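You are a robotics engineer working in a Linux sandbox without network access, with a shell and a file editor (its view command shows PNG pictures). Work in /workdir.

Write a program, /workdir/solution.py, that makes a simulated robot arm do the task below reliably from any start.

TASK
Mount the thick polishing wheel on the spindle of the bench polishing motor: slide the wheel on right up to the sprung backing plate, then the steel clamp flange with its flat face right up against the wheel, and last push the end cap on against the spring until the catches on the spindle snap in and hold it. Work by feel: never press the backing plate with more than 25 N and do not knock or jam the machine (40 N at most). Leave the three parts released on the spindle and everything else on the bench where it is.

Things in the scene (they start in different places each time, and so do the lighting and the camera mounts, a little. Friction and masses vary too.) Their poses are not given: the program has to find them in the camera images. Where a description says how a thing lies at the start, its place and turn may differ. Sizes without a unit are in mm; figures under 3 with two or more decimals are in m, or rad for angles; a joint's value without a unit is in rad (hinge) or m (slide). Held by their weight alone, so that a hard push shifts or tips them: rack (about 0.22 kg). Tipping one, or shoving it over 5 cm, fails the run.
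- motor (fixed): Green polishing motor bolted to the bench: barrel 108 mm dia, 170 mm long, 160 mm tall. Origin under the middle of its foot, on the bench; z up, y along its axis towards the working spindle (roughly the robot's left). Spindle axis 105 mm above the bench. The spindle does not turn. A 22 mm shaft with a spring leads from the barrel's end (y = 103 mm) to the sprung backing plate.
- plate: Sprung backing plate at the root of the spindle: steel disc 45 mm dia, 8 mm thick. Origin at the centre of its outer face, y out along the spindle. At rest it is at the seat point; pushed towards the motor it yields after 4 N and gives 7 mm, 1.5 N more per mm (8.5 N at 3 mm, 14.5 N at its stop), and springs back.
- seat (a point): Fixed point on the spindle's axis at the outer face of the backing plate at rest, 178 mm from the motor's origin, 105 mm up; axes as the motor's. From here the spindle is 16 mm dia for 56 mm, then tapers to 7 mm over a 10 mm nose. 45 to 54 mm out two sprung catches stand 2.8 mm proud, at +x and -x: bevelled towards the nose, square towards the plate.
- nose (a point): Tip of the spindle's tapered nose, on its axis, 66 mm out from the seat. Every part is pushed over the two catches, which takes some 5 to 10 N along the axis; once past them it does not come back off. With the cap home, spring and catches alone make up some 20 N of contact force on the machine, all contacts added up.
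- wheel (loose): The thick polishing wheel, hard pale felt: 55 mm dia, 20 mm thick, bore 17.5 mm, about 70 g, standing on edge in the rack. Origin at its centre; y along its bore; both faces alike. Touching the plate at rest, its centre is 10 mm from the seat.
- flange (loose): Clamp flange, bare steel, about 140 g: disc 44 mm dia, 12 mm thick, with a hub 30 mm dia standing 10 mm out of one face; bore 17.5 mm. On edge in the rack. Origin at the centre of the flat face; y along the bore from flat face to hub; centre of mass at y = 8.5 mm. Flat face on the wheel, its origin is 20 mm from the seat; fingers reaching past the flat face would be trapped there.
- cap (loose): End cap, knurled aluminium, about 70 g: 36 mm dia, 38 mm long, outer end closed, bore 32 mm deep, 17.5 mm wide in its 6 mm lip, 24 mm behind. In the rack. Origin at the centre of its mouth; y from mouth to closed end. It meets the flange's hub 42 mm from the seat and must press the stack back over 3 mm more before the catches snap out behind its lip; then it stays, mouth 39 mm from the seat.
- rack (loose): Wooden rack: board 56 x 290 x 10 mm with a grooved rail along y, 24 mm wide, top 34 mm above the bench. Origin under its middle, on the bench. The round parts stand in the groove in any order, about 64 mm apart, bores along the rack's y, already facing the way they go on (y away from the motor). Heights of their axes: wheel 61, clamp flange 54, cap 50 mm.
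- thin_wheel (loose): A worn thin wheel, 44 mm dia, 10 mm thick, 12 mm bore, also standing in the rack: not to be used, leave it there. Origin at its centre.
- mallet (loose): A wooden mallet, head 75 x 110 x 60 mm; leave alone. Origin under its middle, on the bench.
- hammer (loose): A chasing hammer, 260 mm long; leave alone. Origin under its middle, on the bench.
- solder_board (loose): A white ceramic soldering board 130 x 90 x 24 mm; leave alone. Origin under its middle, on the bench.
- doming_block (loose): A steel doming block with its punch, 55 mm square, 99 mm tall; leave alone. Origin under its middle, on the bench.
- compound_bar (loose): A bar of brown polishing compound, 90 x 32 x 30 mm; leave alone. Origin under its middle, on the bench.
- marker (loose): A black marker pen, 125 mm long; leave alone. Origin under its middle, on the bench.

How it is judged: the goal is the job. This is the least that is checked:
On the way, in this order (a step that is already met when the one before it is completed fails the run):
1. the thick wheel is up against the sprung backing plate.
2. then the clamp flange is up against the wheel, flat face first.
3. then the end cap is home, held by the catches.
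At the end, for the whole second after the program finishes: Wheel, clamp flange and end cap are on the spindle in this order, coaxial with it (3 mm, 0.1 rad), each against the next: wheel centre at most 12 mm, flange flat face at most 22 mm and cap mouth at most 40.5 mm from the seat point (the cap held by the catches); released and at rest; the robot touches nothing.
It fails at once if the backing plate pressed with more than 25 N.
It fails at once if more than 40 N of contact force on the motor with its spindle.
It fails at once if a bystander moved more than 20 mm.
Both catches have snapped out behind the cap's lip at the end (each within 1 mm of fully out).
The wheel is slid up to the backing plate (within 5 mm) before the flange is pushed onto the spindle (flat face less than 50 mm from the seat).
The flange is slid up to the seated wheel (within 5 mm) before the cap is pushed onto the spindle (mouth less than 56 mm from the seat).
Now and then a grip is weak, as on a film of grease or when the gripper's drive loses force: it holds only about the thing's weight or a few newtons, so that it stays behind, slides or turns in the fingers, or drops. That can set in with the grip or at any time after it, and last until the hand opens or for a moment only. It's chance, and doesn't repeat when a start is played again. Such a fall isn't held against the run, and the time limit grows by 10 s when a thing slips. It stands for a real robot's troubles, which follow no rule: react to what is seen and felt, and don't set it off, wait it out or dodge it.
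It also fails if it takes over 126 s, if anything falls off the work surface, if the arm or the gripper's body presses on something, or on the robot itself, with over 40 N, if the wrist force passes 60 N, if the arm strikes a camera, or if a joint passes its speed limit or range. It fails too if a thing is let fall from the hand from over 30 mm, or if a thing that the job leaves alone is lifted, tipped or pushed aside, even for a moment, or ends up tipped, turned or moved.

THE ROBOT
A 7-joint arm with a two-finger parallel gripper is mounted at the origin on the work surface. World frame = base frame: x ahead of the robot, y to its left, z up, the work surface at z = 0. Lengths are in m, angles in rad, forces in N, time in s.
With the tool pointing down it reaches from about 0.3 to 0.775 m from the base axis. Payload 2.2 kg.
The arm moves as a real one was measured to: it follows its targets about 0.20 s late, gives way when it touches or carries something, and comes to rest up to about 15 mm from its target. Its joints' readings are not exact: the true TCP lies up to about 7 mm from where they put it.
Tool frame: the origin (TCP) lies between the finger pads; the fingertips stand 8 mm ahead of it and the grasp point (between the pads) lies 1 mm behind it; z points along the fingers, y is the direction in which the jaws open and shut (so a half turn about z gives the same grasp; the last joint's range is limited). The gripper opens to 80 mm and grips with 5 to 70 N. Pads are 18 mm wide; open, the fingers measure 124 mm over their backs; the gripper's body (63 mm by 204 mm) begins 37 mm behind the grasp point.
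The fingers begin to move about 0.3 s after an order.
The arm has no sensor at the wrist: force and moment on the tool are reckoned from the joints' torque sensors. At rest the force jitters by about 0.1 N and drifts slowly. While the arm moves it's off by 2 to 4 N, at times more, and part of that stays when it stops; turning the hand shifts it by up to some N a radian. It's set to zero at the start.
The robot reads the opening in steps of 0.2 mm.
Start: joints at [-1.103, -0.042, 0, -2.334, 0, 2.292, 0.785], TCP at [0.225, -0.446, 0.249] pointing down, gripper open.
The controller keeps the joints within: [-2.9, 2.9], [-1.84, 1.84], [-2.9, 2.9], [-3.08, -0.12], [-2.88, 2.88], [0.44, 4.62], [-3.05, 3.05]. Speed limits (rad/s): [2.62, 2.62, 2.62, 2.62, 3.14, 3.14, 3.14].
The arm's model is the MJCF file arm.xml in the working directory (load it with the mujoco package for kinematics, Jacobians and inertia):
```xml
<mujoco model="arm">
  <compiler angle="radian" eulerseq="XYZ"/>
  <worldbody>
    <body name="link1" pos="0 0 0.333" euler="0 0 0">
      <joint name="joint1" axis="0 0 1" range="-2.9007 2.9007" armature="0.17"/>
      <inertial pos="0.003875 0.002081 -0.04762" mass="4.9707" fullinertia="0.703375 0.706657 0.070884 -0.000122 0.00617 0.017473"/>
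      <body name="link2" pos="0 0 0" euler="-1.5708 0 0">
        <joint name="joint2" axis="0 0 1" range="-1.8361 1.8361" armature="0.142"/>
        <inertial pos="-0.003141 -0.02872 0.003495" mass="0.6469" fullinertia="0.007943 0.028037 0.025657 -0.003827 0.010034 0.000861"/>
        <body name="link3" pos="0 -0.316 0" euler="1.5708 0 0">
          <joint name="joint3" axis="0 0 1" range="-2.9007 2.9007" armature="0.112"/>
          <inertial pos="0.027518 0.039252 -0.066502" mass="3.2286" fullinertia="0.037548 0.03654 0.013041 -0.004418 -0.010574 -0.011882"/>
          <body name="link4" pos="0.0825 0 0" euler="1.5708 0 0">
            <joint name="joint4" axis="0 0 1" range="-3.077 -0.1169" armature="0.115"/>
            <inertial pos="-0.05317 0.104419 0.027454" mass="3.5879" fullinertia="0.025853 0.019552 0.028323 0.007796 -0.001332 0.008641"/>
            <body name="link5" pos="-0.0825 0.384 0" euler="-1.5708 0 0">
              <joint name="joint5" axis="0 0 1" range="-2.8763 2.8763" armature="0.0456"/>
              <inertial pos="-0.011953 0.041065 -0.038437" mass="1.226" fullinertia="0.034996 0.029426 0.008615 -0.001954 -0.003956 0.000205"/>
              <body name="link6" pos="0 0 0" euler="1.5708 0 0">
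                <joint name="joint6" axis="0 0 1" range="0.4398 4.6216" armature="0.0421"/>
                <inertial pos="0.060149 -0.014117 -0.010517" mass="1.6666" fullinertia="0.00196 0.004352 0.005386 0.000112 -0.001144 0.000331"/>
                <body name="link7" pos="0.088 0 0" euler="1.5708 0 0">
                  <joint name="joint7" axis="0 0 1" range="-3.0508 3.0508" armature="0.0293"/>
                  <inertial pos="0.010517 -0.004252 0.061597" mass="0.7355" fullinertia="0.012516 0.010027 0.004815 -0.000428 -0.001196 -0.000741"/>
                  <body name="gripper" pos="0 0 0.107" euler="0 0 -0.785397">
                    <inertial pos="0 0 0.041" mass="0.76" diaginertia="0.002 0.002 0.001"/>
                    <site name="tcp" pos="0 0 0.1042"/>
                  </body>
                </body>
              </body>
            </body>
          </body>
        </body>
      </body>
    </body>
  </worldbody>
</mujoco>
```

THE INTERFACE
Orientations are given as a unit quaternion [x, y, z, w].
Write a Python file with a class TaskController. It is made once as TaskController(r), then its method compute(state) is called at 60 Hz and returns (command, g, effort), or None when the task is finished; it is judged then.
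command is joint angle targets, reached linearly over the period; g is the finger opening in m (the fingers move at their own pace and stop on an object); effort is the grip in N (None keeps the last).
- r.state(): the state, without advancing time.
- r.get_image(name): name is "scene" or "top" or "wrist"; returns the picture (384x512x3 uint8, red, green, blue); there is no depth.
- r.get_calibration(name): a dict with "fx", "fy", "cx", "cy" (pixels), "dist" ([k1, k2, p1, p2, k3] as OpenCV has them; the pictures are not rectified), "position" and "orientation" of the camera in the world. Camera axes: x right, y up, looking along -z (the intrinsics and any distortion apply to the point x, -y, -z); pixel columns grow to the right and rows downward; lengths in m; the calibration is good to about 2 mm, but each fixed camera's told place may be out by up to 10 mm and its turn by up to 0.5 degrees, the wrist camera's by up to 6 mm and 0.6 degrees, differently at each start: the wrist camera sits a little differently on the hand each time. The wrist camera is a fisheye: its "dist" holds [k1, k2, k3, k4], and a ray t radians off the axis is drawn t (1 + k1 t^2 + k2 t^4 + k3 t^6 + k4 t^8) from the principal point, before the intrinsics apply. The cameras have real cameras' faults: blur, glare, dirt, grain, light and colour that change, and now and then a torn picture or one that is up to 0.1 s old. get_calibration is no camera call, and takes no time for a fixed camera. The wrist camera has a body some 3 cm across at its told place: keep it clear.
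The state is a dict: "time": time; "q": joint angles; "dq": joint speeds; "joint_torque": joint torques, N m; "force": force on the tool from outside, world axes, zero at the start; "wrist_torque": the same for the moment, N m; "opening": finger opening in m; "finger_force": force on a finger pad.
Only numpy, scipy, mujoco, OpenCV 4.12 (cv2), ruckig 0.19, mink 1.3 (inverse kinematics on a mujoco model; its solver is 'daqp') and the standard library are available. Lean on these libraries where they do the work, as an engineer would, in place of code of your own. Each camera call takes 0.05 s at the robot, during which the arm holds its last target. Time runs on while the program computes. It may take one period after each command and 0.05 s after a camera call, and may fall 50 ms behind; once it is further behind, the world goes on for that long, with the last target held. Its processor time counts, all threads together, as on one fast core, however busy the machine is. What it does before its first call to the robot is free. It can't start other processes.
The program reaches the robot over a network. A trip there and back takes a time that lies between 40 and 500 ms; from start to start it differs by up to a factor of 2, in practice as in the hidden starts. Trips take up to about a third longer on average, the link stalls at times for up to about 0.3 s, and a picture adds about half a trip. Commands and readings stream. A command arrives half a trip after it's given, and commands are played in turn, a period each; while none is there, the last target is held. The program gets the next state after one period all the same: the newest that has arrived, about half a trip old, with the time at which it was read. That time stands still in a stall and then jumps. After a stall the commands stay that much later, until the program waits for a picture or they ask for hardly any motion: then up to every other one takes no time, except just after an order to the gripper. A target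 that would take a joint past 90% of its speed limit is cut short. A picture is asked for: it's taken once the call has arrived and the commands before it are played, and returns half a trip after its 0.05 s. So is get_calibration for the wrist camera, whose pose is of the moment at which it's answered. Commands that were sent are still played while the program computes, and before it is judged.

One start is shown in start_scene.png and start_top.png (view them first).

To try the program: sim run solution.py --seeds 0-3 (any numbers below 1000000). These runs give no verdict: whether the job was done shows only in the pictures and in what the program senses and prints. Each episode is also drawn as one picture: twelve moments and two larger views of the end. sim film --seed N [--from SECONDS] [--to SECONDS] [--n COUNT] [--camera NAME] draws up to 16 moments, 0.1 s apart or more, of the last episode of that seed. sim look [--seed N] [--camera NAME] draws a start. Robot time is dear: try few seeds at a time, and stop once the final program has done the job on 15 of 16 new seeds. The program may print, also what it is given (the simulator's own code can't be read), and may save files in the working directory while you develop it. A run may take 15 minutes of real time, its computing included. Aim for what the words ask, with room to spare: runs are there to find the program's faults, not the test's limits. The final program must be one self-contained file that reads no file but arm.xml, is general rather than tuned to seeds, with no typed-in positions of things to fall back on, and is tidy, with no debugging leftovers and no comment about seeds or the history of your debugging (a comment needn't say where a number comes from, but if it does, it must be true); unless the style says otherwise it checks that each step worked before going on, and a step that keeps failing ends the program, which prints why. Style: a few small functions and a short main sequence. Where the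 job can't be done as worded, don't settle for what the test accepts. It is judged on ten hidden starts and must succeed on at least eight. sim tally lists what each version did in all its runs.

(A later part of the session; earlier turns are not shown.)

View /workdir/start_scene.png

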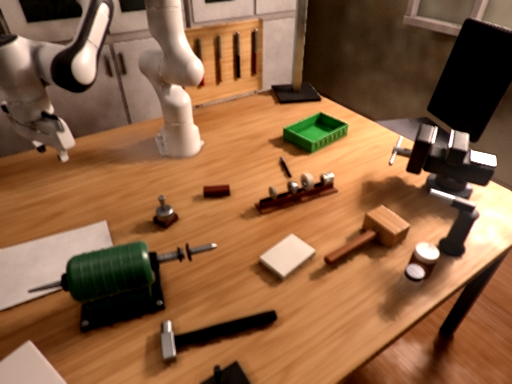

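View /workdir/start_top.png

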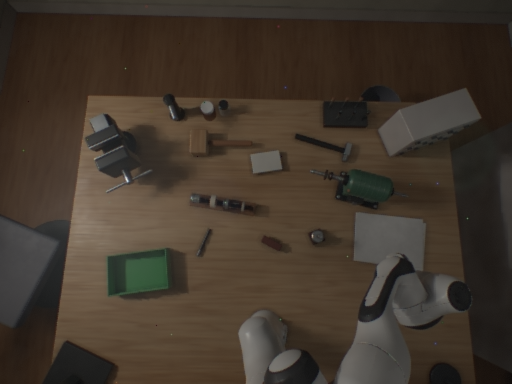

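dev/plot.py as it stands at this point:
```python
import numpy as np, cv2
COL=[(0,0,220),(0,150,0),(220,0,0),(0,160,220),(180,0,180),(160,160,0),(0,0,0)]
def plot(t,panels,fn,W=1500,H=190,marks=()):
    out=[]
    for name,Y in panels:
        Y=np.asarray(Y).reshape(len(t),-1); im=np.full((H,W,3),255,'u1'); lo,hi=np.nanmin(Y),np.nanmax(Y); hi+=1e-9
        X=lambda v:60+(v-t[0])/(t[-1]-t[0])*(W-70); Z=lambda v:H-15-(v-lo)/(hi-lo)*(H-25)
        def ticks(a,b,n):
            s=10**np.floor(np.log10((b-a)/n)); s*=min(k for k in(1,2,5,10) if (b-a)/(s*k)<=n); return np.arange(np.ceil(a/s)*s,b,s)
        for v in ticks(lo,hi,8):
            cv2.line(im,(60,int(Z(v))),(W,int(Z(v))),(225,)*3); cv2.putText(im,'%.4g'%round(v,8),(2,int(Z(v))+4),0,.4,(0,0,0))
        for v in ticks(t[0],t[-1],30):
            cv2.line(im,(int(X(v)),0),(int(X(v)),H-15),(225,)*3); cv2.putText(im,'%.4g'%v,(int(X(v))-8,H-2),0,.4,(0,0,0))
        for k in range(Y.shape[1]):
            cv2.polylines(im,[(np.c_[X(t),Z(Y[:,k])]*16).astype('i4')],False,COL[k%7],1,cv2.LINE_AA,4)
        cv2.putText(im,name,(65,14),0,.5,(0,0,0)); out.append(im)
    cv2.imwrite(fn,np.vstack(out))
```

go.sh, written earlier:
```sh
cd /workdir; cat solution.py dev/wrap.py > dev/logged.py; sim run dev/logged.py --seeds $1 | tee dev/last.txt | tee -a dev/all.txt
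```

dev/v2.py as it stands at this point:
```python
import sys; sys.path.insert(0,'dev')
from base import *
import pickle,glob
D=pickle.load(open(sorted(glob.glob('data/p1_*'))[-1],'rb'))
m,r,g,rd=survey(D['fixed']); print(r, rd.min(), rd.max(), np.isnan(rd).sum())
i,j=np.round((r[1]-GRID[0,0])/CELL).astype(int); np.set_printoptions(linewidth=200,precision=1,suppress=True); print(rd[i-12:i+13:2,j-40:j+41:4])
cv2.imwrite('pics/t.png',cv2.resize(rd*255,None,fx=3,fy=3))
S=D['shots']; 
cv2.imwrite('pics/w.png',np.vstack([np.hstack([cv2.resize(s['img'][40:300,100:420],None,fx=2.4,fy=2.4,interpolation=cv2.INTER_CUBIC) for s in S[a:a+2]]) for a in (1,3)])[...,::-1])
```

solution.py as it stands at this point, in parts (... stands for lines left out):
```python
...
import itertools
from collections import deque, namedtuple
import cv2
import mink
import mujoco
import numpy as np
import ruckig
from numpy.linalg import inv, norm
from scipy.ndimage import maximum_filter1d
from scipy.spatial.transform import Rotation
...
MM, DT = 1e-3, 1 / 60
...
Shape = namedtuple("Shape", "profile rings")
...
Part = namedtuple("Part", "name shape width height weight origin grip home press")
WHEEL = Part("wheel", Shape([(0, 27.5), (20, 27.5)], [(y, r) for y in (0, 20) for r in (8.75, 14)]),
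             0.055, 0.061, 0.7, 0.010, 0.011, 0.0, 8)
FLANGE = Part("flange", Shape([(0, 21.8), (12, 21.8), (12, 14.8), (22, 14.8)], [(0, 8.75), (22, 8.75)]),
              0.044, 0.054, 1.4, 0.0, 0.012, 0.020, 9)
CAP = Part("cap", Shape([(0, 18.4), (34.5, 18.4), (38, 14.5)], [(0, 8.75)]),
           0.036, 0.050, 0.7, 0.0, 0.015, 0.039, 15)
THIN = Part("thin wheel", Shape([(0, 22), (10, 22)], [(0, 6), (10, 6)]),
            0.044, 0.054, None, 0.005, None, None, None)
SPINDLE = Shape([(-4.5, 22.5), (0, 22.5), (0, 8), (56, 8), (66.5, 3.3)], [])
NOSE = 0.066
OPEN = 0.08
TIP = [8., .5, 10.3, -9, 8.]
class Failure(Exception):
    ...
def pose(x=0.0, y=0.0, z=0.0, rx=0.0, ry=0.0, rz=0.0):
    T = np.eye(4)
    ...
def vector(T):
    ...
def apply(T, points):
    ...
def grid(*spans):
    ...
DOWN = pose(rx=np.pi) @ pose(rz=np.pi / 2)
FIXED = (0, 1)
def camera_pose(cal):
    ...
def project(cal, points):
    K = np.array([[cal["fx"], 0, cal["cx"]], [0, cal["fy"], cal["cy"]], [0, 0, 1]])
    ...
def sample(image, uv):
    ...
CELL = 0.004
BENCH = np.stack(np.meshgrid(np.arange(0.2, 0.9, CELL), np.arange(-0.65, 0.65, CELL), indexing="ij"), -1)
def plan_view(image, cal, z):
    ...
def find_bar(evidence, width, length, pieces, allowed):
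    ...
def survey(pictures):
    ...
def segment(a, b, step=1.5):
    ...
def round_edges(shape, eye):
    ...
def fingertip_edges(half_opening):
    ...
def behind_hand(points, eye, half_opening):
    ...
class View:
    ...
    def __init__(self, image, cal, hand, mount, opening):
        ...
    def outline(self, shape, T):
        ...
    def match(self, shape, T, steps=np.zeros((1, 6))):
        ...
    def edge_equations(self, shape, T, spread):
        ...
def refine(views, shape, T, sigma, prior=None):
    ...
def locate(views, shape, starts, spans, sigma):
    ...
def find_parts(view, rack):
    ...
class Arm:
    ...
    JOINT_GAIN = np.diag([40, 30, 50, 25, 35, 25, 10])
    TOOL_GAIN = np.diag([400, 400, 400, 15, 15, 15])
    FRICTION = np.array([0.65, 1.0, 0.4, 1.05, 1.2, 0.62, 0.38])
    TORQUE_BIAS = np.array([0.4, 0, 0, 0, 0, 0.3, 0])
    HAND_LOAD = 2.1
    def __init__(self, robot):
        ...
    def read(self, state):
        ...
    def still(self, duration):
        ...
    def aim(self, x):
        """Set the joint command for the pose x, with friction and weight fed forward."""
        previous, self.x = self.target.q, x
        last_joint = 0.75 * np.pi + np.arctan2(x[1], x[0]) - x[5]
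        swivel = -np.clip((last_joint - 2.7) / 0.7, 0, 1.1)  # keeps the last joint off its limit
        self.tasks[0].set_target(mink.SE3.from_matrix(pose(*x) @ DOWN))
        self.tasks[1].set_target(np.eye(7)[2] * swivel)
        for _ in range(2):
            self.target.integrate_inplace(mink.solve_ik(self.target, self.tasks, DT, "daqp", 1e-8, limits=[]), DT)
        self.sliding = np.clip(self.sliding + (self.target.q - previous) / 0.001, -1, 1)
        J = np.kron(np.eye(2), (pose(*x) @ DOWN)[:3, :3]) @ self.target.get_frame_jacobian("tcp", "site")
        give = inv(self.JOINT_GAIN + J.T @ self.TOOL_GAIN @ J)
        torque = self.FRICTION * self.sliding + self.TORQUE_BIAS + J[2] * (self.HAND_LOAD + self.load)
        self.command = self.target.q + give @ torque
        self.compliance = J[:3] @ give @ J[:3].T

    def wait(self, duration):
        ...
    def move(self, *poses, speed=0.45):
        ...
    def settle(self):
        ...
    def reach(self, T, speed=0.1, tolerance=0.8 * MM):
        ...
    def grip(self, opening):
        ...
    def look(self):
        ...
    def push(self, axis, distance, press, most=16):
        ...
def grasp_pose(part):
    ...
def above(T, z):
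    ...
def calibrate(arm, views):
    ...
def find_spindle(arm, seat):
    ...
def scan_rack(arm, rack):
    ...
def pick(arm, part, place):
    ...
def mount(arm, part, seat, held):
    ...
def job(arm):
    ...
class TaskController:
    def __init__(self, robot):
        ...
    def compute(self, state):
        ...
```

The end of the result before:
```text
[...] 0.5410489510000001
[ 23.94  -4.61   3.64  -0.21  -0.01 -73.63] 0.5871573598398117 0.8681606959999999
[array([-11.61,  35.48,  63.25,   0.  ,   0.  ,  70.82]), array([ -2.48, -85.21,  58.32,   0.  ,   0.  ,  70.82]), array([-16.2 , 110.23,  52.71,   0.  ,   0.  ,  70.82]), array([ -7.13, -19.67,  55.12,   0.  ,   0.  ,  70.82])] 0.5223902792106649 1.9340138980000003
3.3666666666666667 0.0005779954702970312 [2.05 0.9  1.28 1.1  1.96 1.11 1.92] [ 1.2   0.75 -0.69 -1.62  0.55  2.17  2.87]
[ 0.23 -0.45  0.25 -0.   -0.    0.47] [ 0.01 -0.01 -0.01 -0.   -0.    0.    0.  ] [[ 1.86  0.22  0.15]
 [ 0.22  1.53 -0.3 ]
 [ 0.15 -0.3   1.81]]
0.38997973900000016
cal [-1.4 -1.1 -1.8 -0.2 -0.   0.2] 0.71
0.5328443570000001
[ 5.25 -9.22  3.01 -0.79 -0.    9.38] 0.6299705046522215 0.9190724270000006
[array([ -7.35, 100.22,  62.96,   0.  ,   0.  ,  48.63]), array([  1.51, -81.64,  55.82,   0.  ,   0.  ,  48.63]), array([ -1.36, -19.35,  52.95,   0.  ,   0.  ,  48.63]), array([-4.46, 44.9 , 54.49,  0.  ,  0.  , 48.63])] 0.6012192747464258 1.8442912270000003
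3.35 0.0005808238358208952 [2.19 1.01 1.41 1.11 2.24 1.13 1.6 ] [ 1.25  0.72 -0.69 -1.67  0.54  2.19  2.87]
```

```bash
cd /workdir; sed -i 's|(last_joint - 2.7) / 0.7|(last_joint - 2.45) / 1.05|; s/speed=0.45/speed=0.38/' solution.py; time bash dev/go.sh 6
```

```text
seed 6: ran (66.53 s, 1.68 s of it while the program computed)
  peaks (forces smoothed over 0.04 s; joint_speed as a share of its limit): {'wrist_N': 13.65, 'joint_speed': 0.55}
  printed:
    survey [ 544.4 -112.4  105.     0.     0.   -70. ] [ 532.  306.    0.    0.    0. -175.] 0.1
    cal [-0.1  3.6 -4.3  0.1 -0.  -0.1] 0.74
    spindle [ 556.2 -113.6  109.    -3.1    0.1  -77. ] 0.68
    spindle [ 556.  -113.4  108.6   -0.1   -0.   -77.2] 0.64
    rack {'wheel': array([ 530.5,  342.2,   59.3,    0. ,    0. , -106. ]), 'flange': array([ 518.9,  223.4,   57.3,    0. ,    0. , -106. ]), 'cap': array([ 539.4,  415.7,   49.3,    0. ,    0. , -106. ]), 'thin wheel': array([ 525. ,  286.7,   52.2,    0. ,    0. , -106. ])} 0.54
    wheel in rack [-0.5  1.4  2.7 -1.3 -0.  -0.4] 0.61
       reach [ 0.8  0.4  0.8  2.1 -0.6 -1.2]
       grip 0.052752 59.954365950325155
       grip 0.052752 59.960906797714415
       held [ 0.2 -0.1  1.4 17.3  0.  -0.8] 0.65 expected [ 0.7  0.4  0.8  2.  -0.5 -1.2]
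       spindle [-0.5  0.6 -0.   0.2  0.   0.8] 0.65
       reach [-0.2 -0.8  1.   0.7  1.5 -2.2]
       reach [-0.4 -0.1  0.4  0.7  2.6 -1.1]
       pushed [ 0.2 -1.7 -0.3  3.5  7.   6.3] 7.2 0.052752 59.97147654012224
       eased [ 0.2  1.7 -0.3  3.  -1.8  2.6]
       mounted [  0.2   1.2  -0.7  55.7  -0.  -10. ] 0.62 26.5
    flange in rack [ 1.2  1.2  0.6 -1.5  0.  -0.1] 0.52
       reach [ 0.3  0.1  1.3  1.6 -0.5 -0.9]
       reach [-0.9  0.9 -0.3  0.3  2.   1.2]
       grip 0.043176 3.2301805982979204
       grip 0.042504 59.99833062523976
       held [  0.6   0.7  -1.9 -41.3  -0.   -0.6] 0.68 expected [-0.9  0.5 -0.5 -0.2  2.2  1. ]
       spindle [-0.3  0.8  0.5  0.3  0.   0.6] 0.71
       reach [0.3 3.1 0.2 2.1 6.6 1.6]
       reach [-0.4 -2.6 -1.7 -1.1 -4.8 -6.6]
       reach [ 1.1 -1.   1.8 -0.  -0.7  1.1]
       reach [-1.7 -0.6 -1.  -0.6 -0.2  1.8]
       pushed [ 0.9 16.9  0.2  5.3  7.6  4.6] 7.8 0.042504 59.99877672409639
       eased [ 0.2 22.3 -0.7  3.  -4.3  1.8]
       mounted [ 0.5 20.9  0.1 41.5 -0.  -5.9] 0.58 45.9
    cap in rack [-1.9  0.8 -0.1  0.1 -0.   0.6] 0.63
       reach [ 0.8  0.7  0.5  1.5 -0.9 -1.4]
       grip 0.034776 59.99308340236894
       grip 0.034776 59.99278137293004
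       held [0.  0.4 2.4 0.5 0.  0.2] 0.65 expected [ 0.7  0.7  0.5  1.4 -0.8 -1.4]
       spindle [-0.4  1.1  0.6  0.3  0.   0.1] 0.57
       reach [ 1.8 -0.5  1.8  0.5  1.  -1. ]
       reach [-2.4 -0.7 -2.   0.4 -1.2 -1.6]
       reach [0.5 0.6 2.  0.4 1.9 0.7]
       reach [-1.8  0.7 -0.8  0.4 -0.1  0.4]
       pushed [-0.7 36.8 -2.  12.6 10.6 10.8] 14.1 0.034776 60.03768452884742
       eased [-0.7 40.6 -2.1  8.2 -2.3 -1.7]
       mounted [ 0.1 38.7 -0.6 10.1  0.  -2.7] 0.58 65.0
    data/r_219185306.pkl
seed 6 drawn, picture: /workdir/pics/film_14_6.png
1 run

real	2m23.608s
user	0m0.039s
sys	0m0.007s
```

```bash
cd /workdir; cat > dev/show.py <<'E'
import sys,pickle,glob; sys.path[:0]=['.','dev']
from solution import *; from plot import plot
f=[g for g in glob.glob('data/r_*') if sys.argv[1] in g][0]; D=pickle.load(open(f,'rb')); L=D['log']
A=lambda k:np.array([l[k] for l in L]); t=A('time')
ims=[]
for s in D['shots']:
    im=cv2.resize(s['img'][95:280,195:335],None,fx=2,fy=2,interpolation=cv2.INTER_CUBIC); cv2.putText(im,'%d %.1f'%(len(ims),s['t']),(3,15),0,.5,(0,0,255)); ims.append(im)
while len(ims)%7: ims.append(ims[0]*0)
cv2.imwrite('pics/w.png',np.vstack([np.hstack(ims[i:i+7]) for i in range(0,len(ims),7)])[...,::-1])
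if len(sys.argv)>2:
    k=(t>float(sys.argv[2]))&(t<float(sys.argv[3])); X=np.array([vector(h@inv(DOWN)) for h in A('hand')]); x=A('x'); x0=X[k][-1]; R=pose(rz=x0[5])[:3,:3]
    P=(X-x0)[:,:3]@R*1e3; Pr=(x-x0)[:,:3]@R*1e3
    plot(t[k],[('y',np.clip(np.c_[P[:,1],Pr[:,1]][k],-100,100)),('x z, ref',np.clip(np.c_[P[:,[0,2]],Pr[:,[0,2]]][k],-8,8)),('rot err',np.clip((X-x)[k,3:]*1e3,-30,30)),('qerr',np.clip((A('q')-A('ref'))[k]*1e3,-15,15)),('F',A('force')[k]@R),('M',A('wrist_torque')[k]@R),('open, ff',np.c_[A('opening')*1e3,A('finger_force')][k])],'pics/t.png',H=170)
E
python dev/show.py 219185306 52 64
```

View /workdir/pics/w.png

View /workdir/pics/t.png

View /workdir/pics/film_14_6.png

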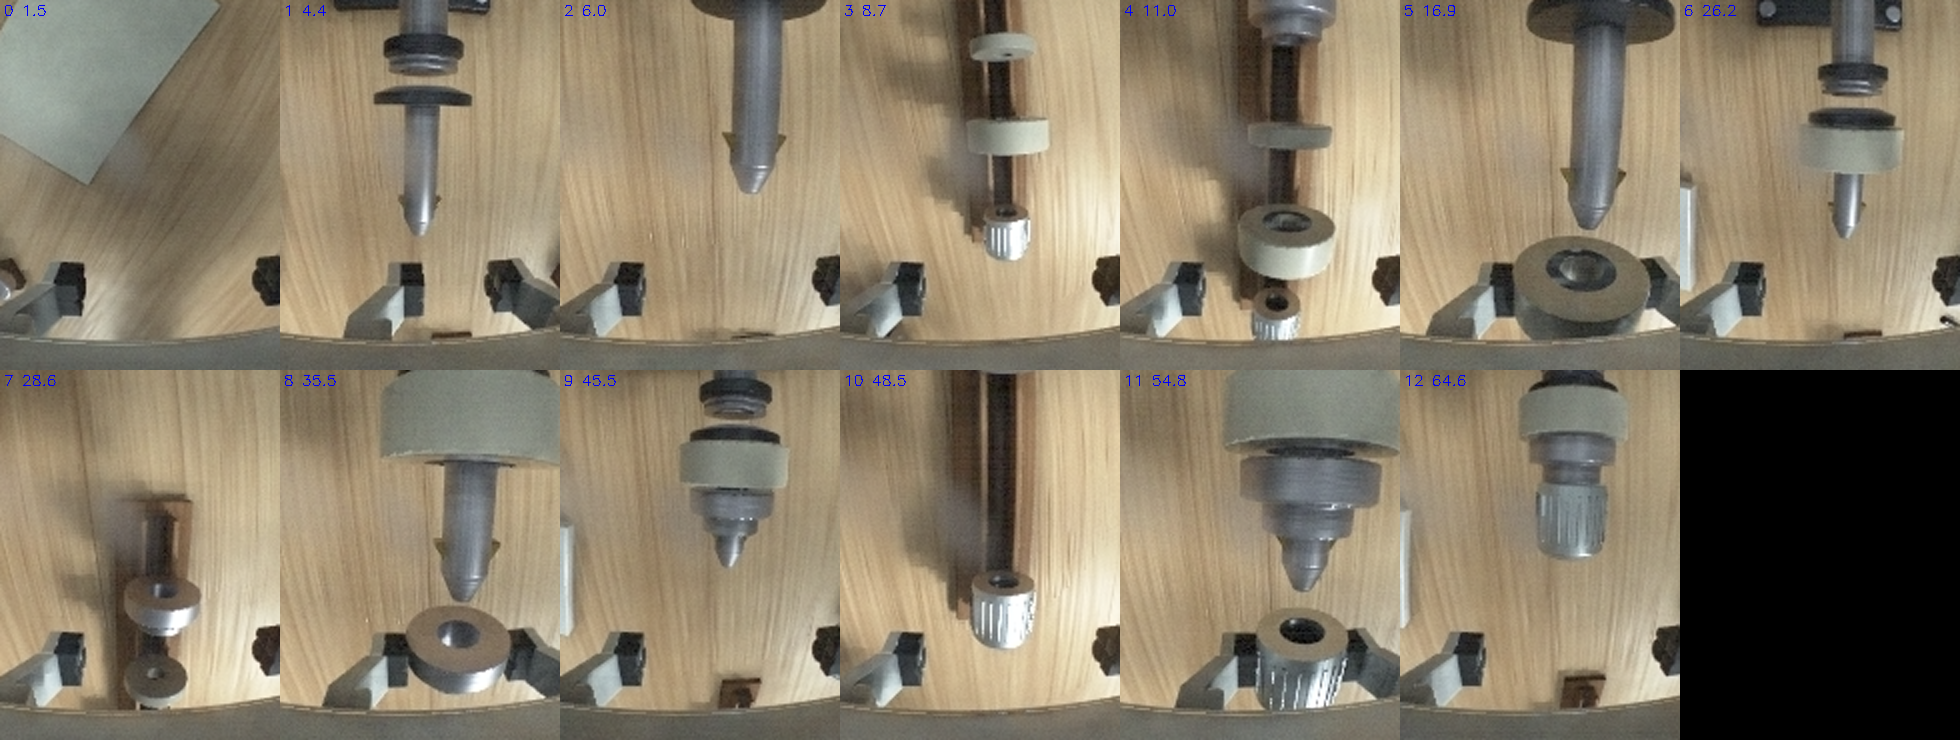

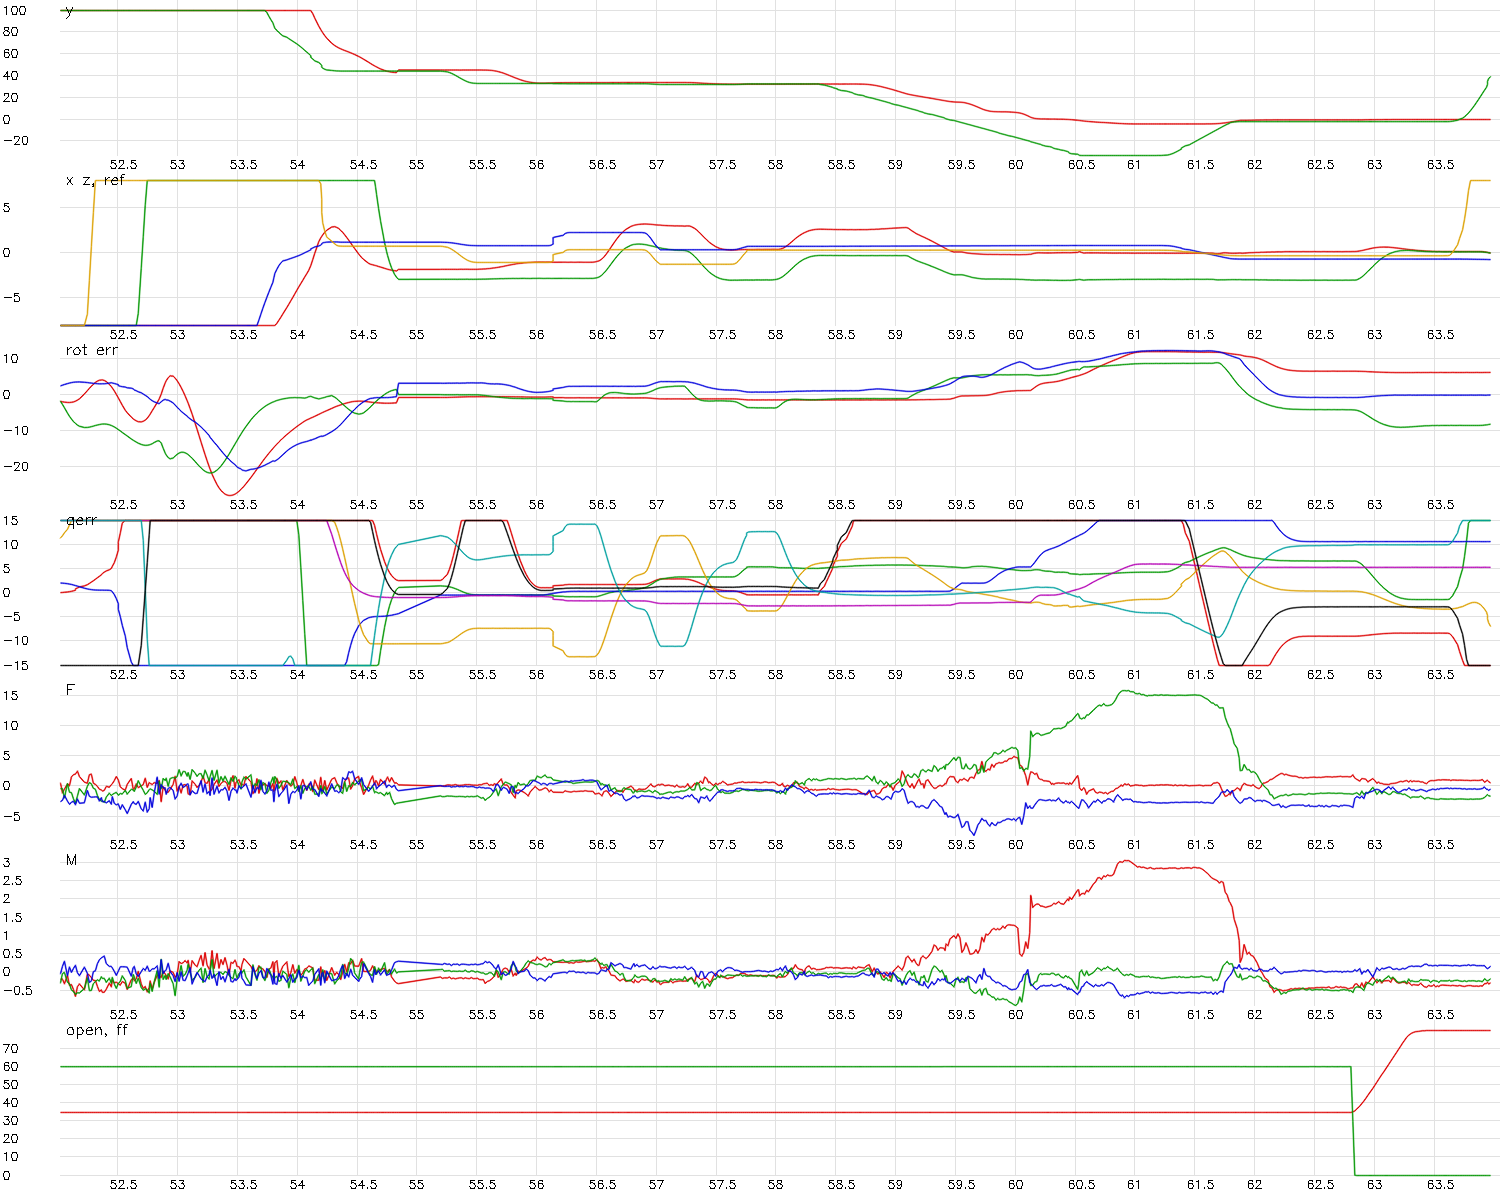

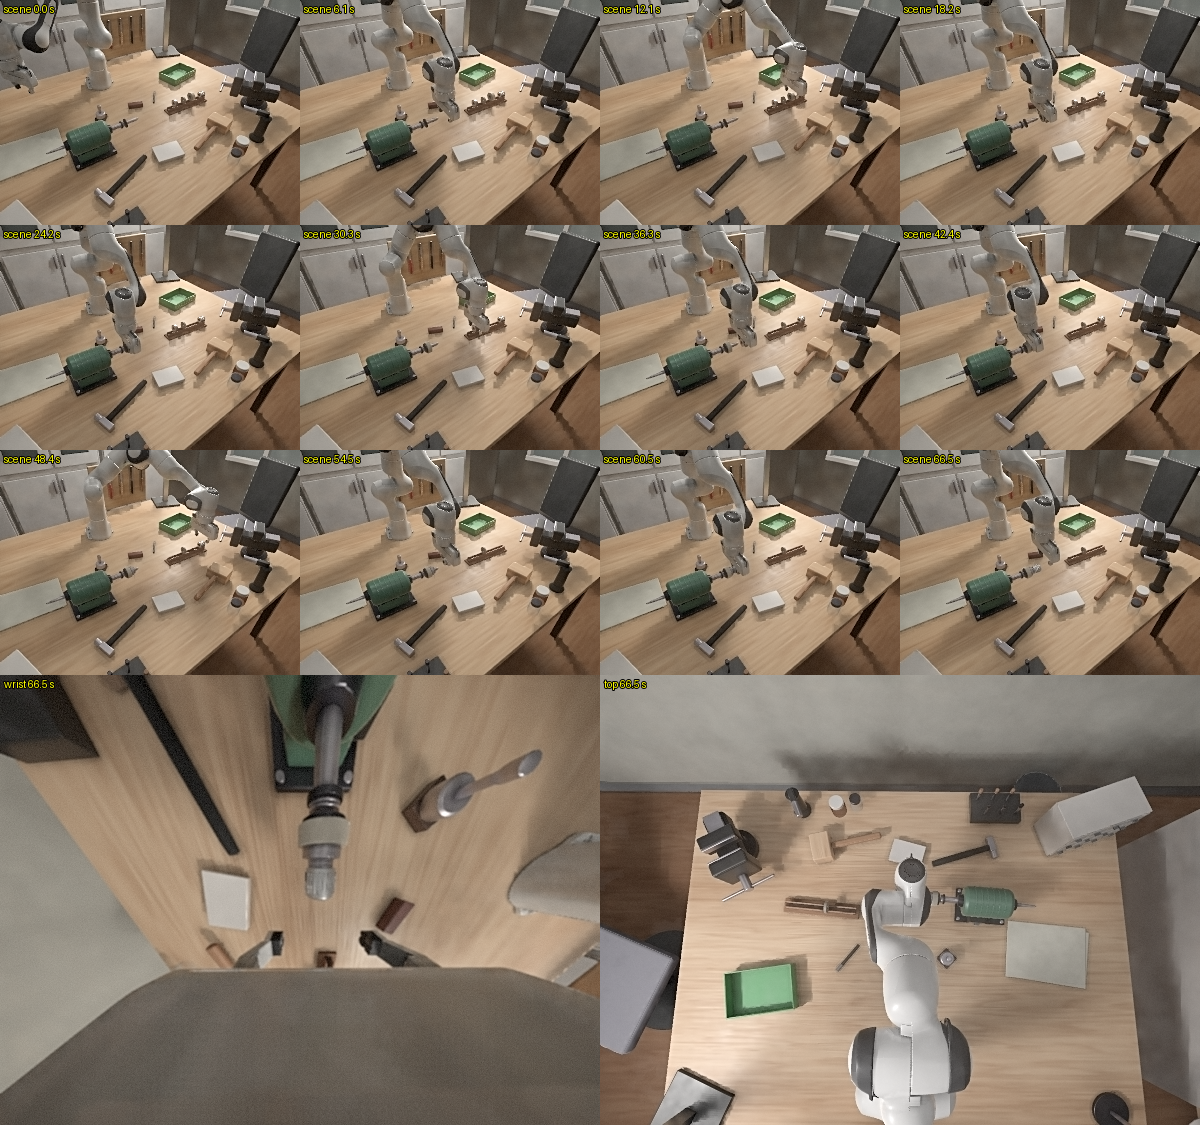

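```bash
cd /workdir; cat > dev/d6.py <<'E'
import sys,pickle,glob; sys.path[:0]=['.','dev']
from solution import *
from scipy.optimize import least_squares
np.set_printoptions(linewidth=200,precision=2,suppress=True)
m=mujoco.MjModel.from_xml_path('arm.xml'); d=mujoco.MjData(m); rows=[]
for f in sorted(glob.glob('data/p[12]_*')+glob.glob('data/r_*')):
    D=pickle.load(open(f,'rb')); L=D['log']; A=lambda k:np.array([l[k] for l in L]); t,q,c=A('time'),A('q'),A('cmd')
    same=np.r_[0,abs(np.diff(c,axis=0)).max(1)<1e-5]; n=0
    for i in range(len(t)-1):
        n=n+1 if same[i] else 0
        if n>=22 and not same[i+1]:
            # rest state: first state at least 0.9 s after the command stopped, if it had not been changed yet
            k=i+1 if t[i+1]-t[i]>.2 else min(i+8,len(t)-1)
            if t[k]-t[i-n]<.75 or abs(L[k]['dq']).max()>.02: continue
            h=L[i].get('hand')
            if h is not None and h[2,3]<.12 and L[i]['finger_force']>1 and (h[2,3]<.07 or abs(L[i]['force']).max()>3.5): continue
            d.qpos[:]=q[k]; mujoco.mj_forward(m,d); J=np.zeros((6,7)); mujoco.mj_jacSite(m,d,J[:3],J[3:],0)
            k0=np.searchsorted(t,t[i-n]+.42); dq=q[k]-q[min(k0,k)]
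            rows.append((c[i]-q[k],J,np.sign(dq)*(abs(dq)>.0007),d.qfrc_bias.copy(),L[i].get('load',0),q[k]))
E_,J,S,G,W,Q=map(np.array,zip(*rows)); print(len(S),abs(S).sum(0))
def parts(p):
    K=np.diag(np.array([40,30,50,25,35,25,10])*np.exp(p[:7]))+np.einsum('nki,k,nkj->nij',J,np.r_[[400*np.exp(p[7])]*3,[15*np.exp(p[8])]*3],J)
    tau=np.einsum('nij,nj->ni',K,E_)-J[:,2]*(p[9]+W[:,None])-p[10:17]
    return tau,p[17:24]+p[24:31]*abs(G)*.03
def res(p,w):
    tau,f=parts(p); r=np.where(S!=0,tau-f*S,np.maximum(abs(tau)-f,0))
    return np.r_[r.ravel()/.1,p[:9]*w,p[10:17]*2,p[24:31]*2]
for w in (100,3):
    p=least_squares(res,np.r_[np.zeros(9),2,np.zeros(7),np.ones(7)*.7,np.zeros(7)],args=(w,),loss='soft_l1').x
    print('kq',np.array([40,30,50,25,35,25,10])*np.exp(p[:7]),400*np.exp(p[7]),15*np.exp(p[8]),'load',p[9],'\n b',p[10:17],'f',p[17:24],'f1',p[24:31])
    tau,f=parts(p); print(' rms',np.array([np.std((tau-f*S)[S[:,j]!=0,j]) for j in range(7)]))
    if w==100:
      for j in range(7):
        for sg in(1,-1): k=S[:,j]==sg; o=np.argsort(Q[k,j]); print(j+1,sg,tau[k,j][o][::max(1,k.sum()//14)],'\n    q',Q[k,j][o][::max(1,k.sum()//14)])
E
python dev/d6.py
```

```text
39 [12. 28. 17. 18.  9. 26. 12.]
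kq [39.95 29.81 50.05 25.02 35.   25.01 10.  ] 282.37430103525094 14.857014485557395 load -0.311325318677895 
 b [ 0.33 -1.26 -0.25  0.74  0.05  0.38  0.03] f [ 0.79 -0.36  0.52  1.07  1.23  0.65  0.39] f1 [-0.    1.    0.75 -0.25  0.    0.    0.  ]
 rms [0.35 0.47 0.18 0.12 0.01 0.07 0.02]
1 1 [0.06 0.1  0.47 0.31 0.39 0.83 0.77 0.8  0.86] 
    q [-1.1  -0.16 -0.11  0.02  0.13  0.6   0.82  0.83  0.85]
1 -1 [-0.83 -0.82 -0.25] 
    q [-0.03 -0.03  1.11]
2 1 [ 0.45  0.29 -0.23  1.09  0.57  0.95  0.12  0.79  0.08  0.62  0.58  1.07  1.09  0.64 -0.07  0.81 -0.07  0.83  1.29  1.19  1.08] 
    q [0.04 0.16 0.27 0.37 0.38 0.38 0.38 0.38 0.39 0.39 0.45 0.47 0.5  0.55 0.56 0.57 0.58 0.61 0.7  0.73 0.85]
2 -1 [-0.64  0.28  0.25 -0.83 -0.83 -0.85 -0.63] 
    q [-0.14  0.28  0.29  0.38  0.38  0.39  0.65]
3 1 [0.72 0.55 0.53 0.52] 
    q [-0.57 -0.   -0.   -0.  ]
3 -1 [-0.7  -0.99 -0.83 -0.56 -0.68 -0.51 -0.23 -0.25 -0.19 -0.25 -0.76 -0.27 -0.75] 
    q [-0.68 -0.65 -0.64 -0.42 -0.41 -0.41 -0.16 -0.16 -0.14 -0.03 -0.    0.    0.  ]
4 1 [0.73 0.86 0.94 0.95 0.74 0.79 1.03 0.8  1.11 0.83 0.87 0.9  1.19] 
    q [-2.17 -2.17 -2.14 -2.11 -2.07 -1.9  -1.87 -1.85 -1.85 -1.78 -1.68 -1.65 -1.6 ]
4 -1 [-0.77 -0.96 -0.97 -0.94 -0.97] 
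    q [-2.6  -2.18 -2.17 -2.17 -1.86]
5 1 [1.23 1.24 1.22 1.23 1.22 1.24 1.24 1.24] 
    q [0.07 0.07 0.31 0.33 0.43 0.49 0.54 0.61]
5 -1 [-1.23] 
    q [0.49]
6 1 [0.73 0.65 0.68 0.54 0.67 0.7  0.65 0.59 0.68 0.72 0.56 0.46 0.57 0.49 0.69 0.71 0.7  0.69] 
    q [2.23 2.28 2.36 2.37 2.38 2.39 2.42 2.44 2.5  2.51 2.55 2.55 2.56 2.56 2.57 2.57 2.65 2.69]
6 -1 [-0.65 -0.61 -0.62 -0.62 -0.62 -0.62 -0.76 -0.78] 
    q [2.17 2.18 2.2  2.34 2.36 2.42 2.45 2.46]
7 1 [0.39 0.4  0.4  0.38 0.39 0.39] 
    q [2.22 2.35 2.35 2.42 2.43 2.48]
7 -1 [-0.36 -0.35 -0.4  -0.4  -0.4  -0.4 ] 
    q [2.4  2.41 2.6  2.74 2.79 2.79]
kq [11.1   4.8  26.21 11.66 18.06 12.35  6.11] 77.75839352254903 3.476543709186166 load 0.060493979114822245 
 b [ 0.09 -0.2  -0.09  0.11  0.04  0.08  0.01] f [ 0.21 -0.    0.27  0.29  0.58  0.27  0.18] f1 [-0.    0.12  0.46  0.17 -0.01 -0.   -0.  ]
 rms [0.09 0.14 0.04 0.07 0.04 0.03 0.03]
```

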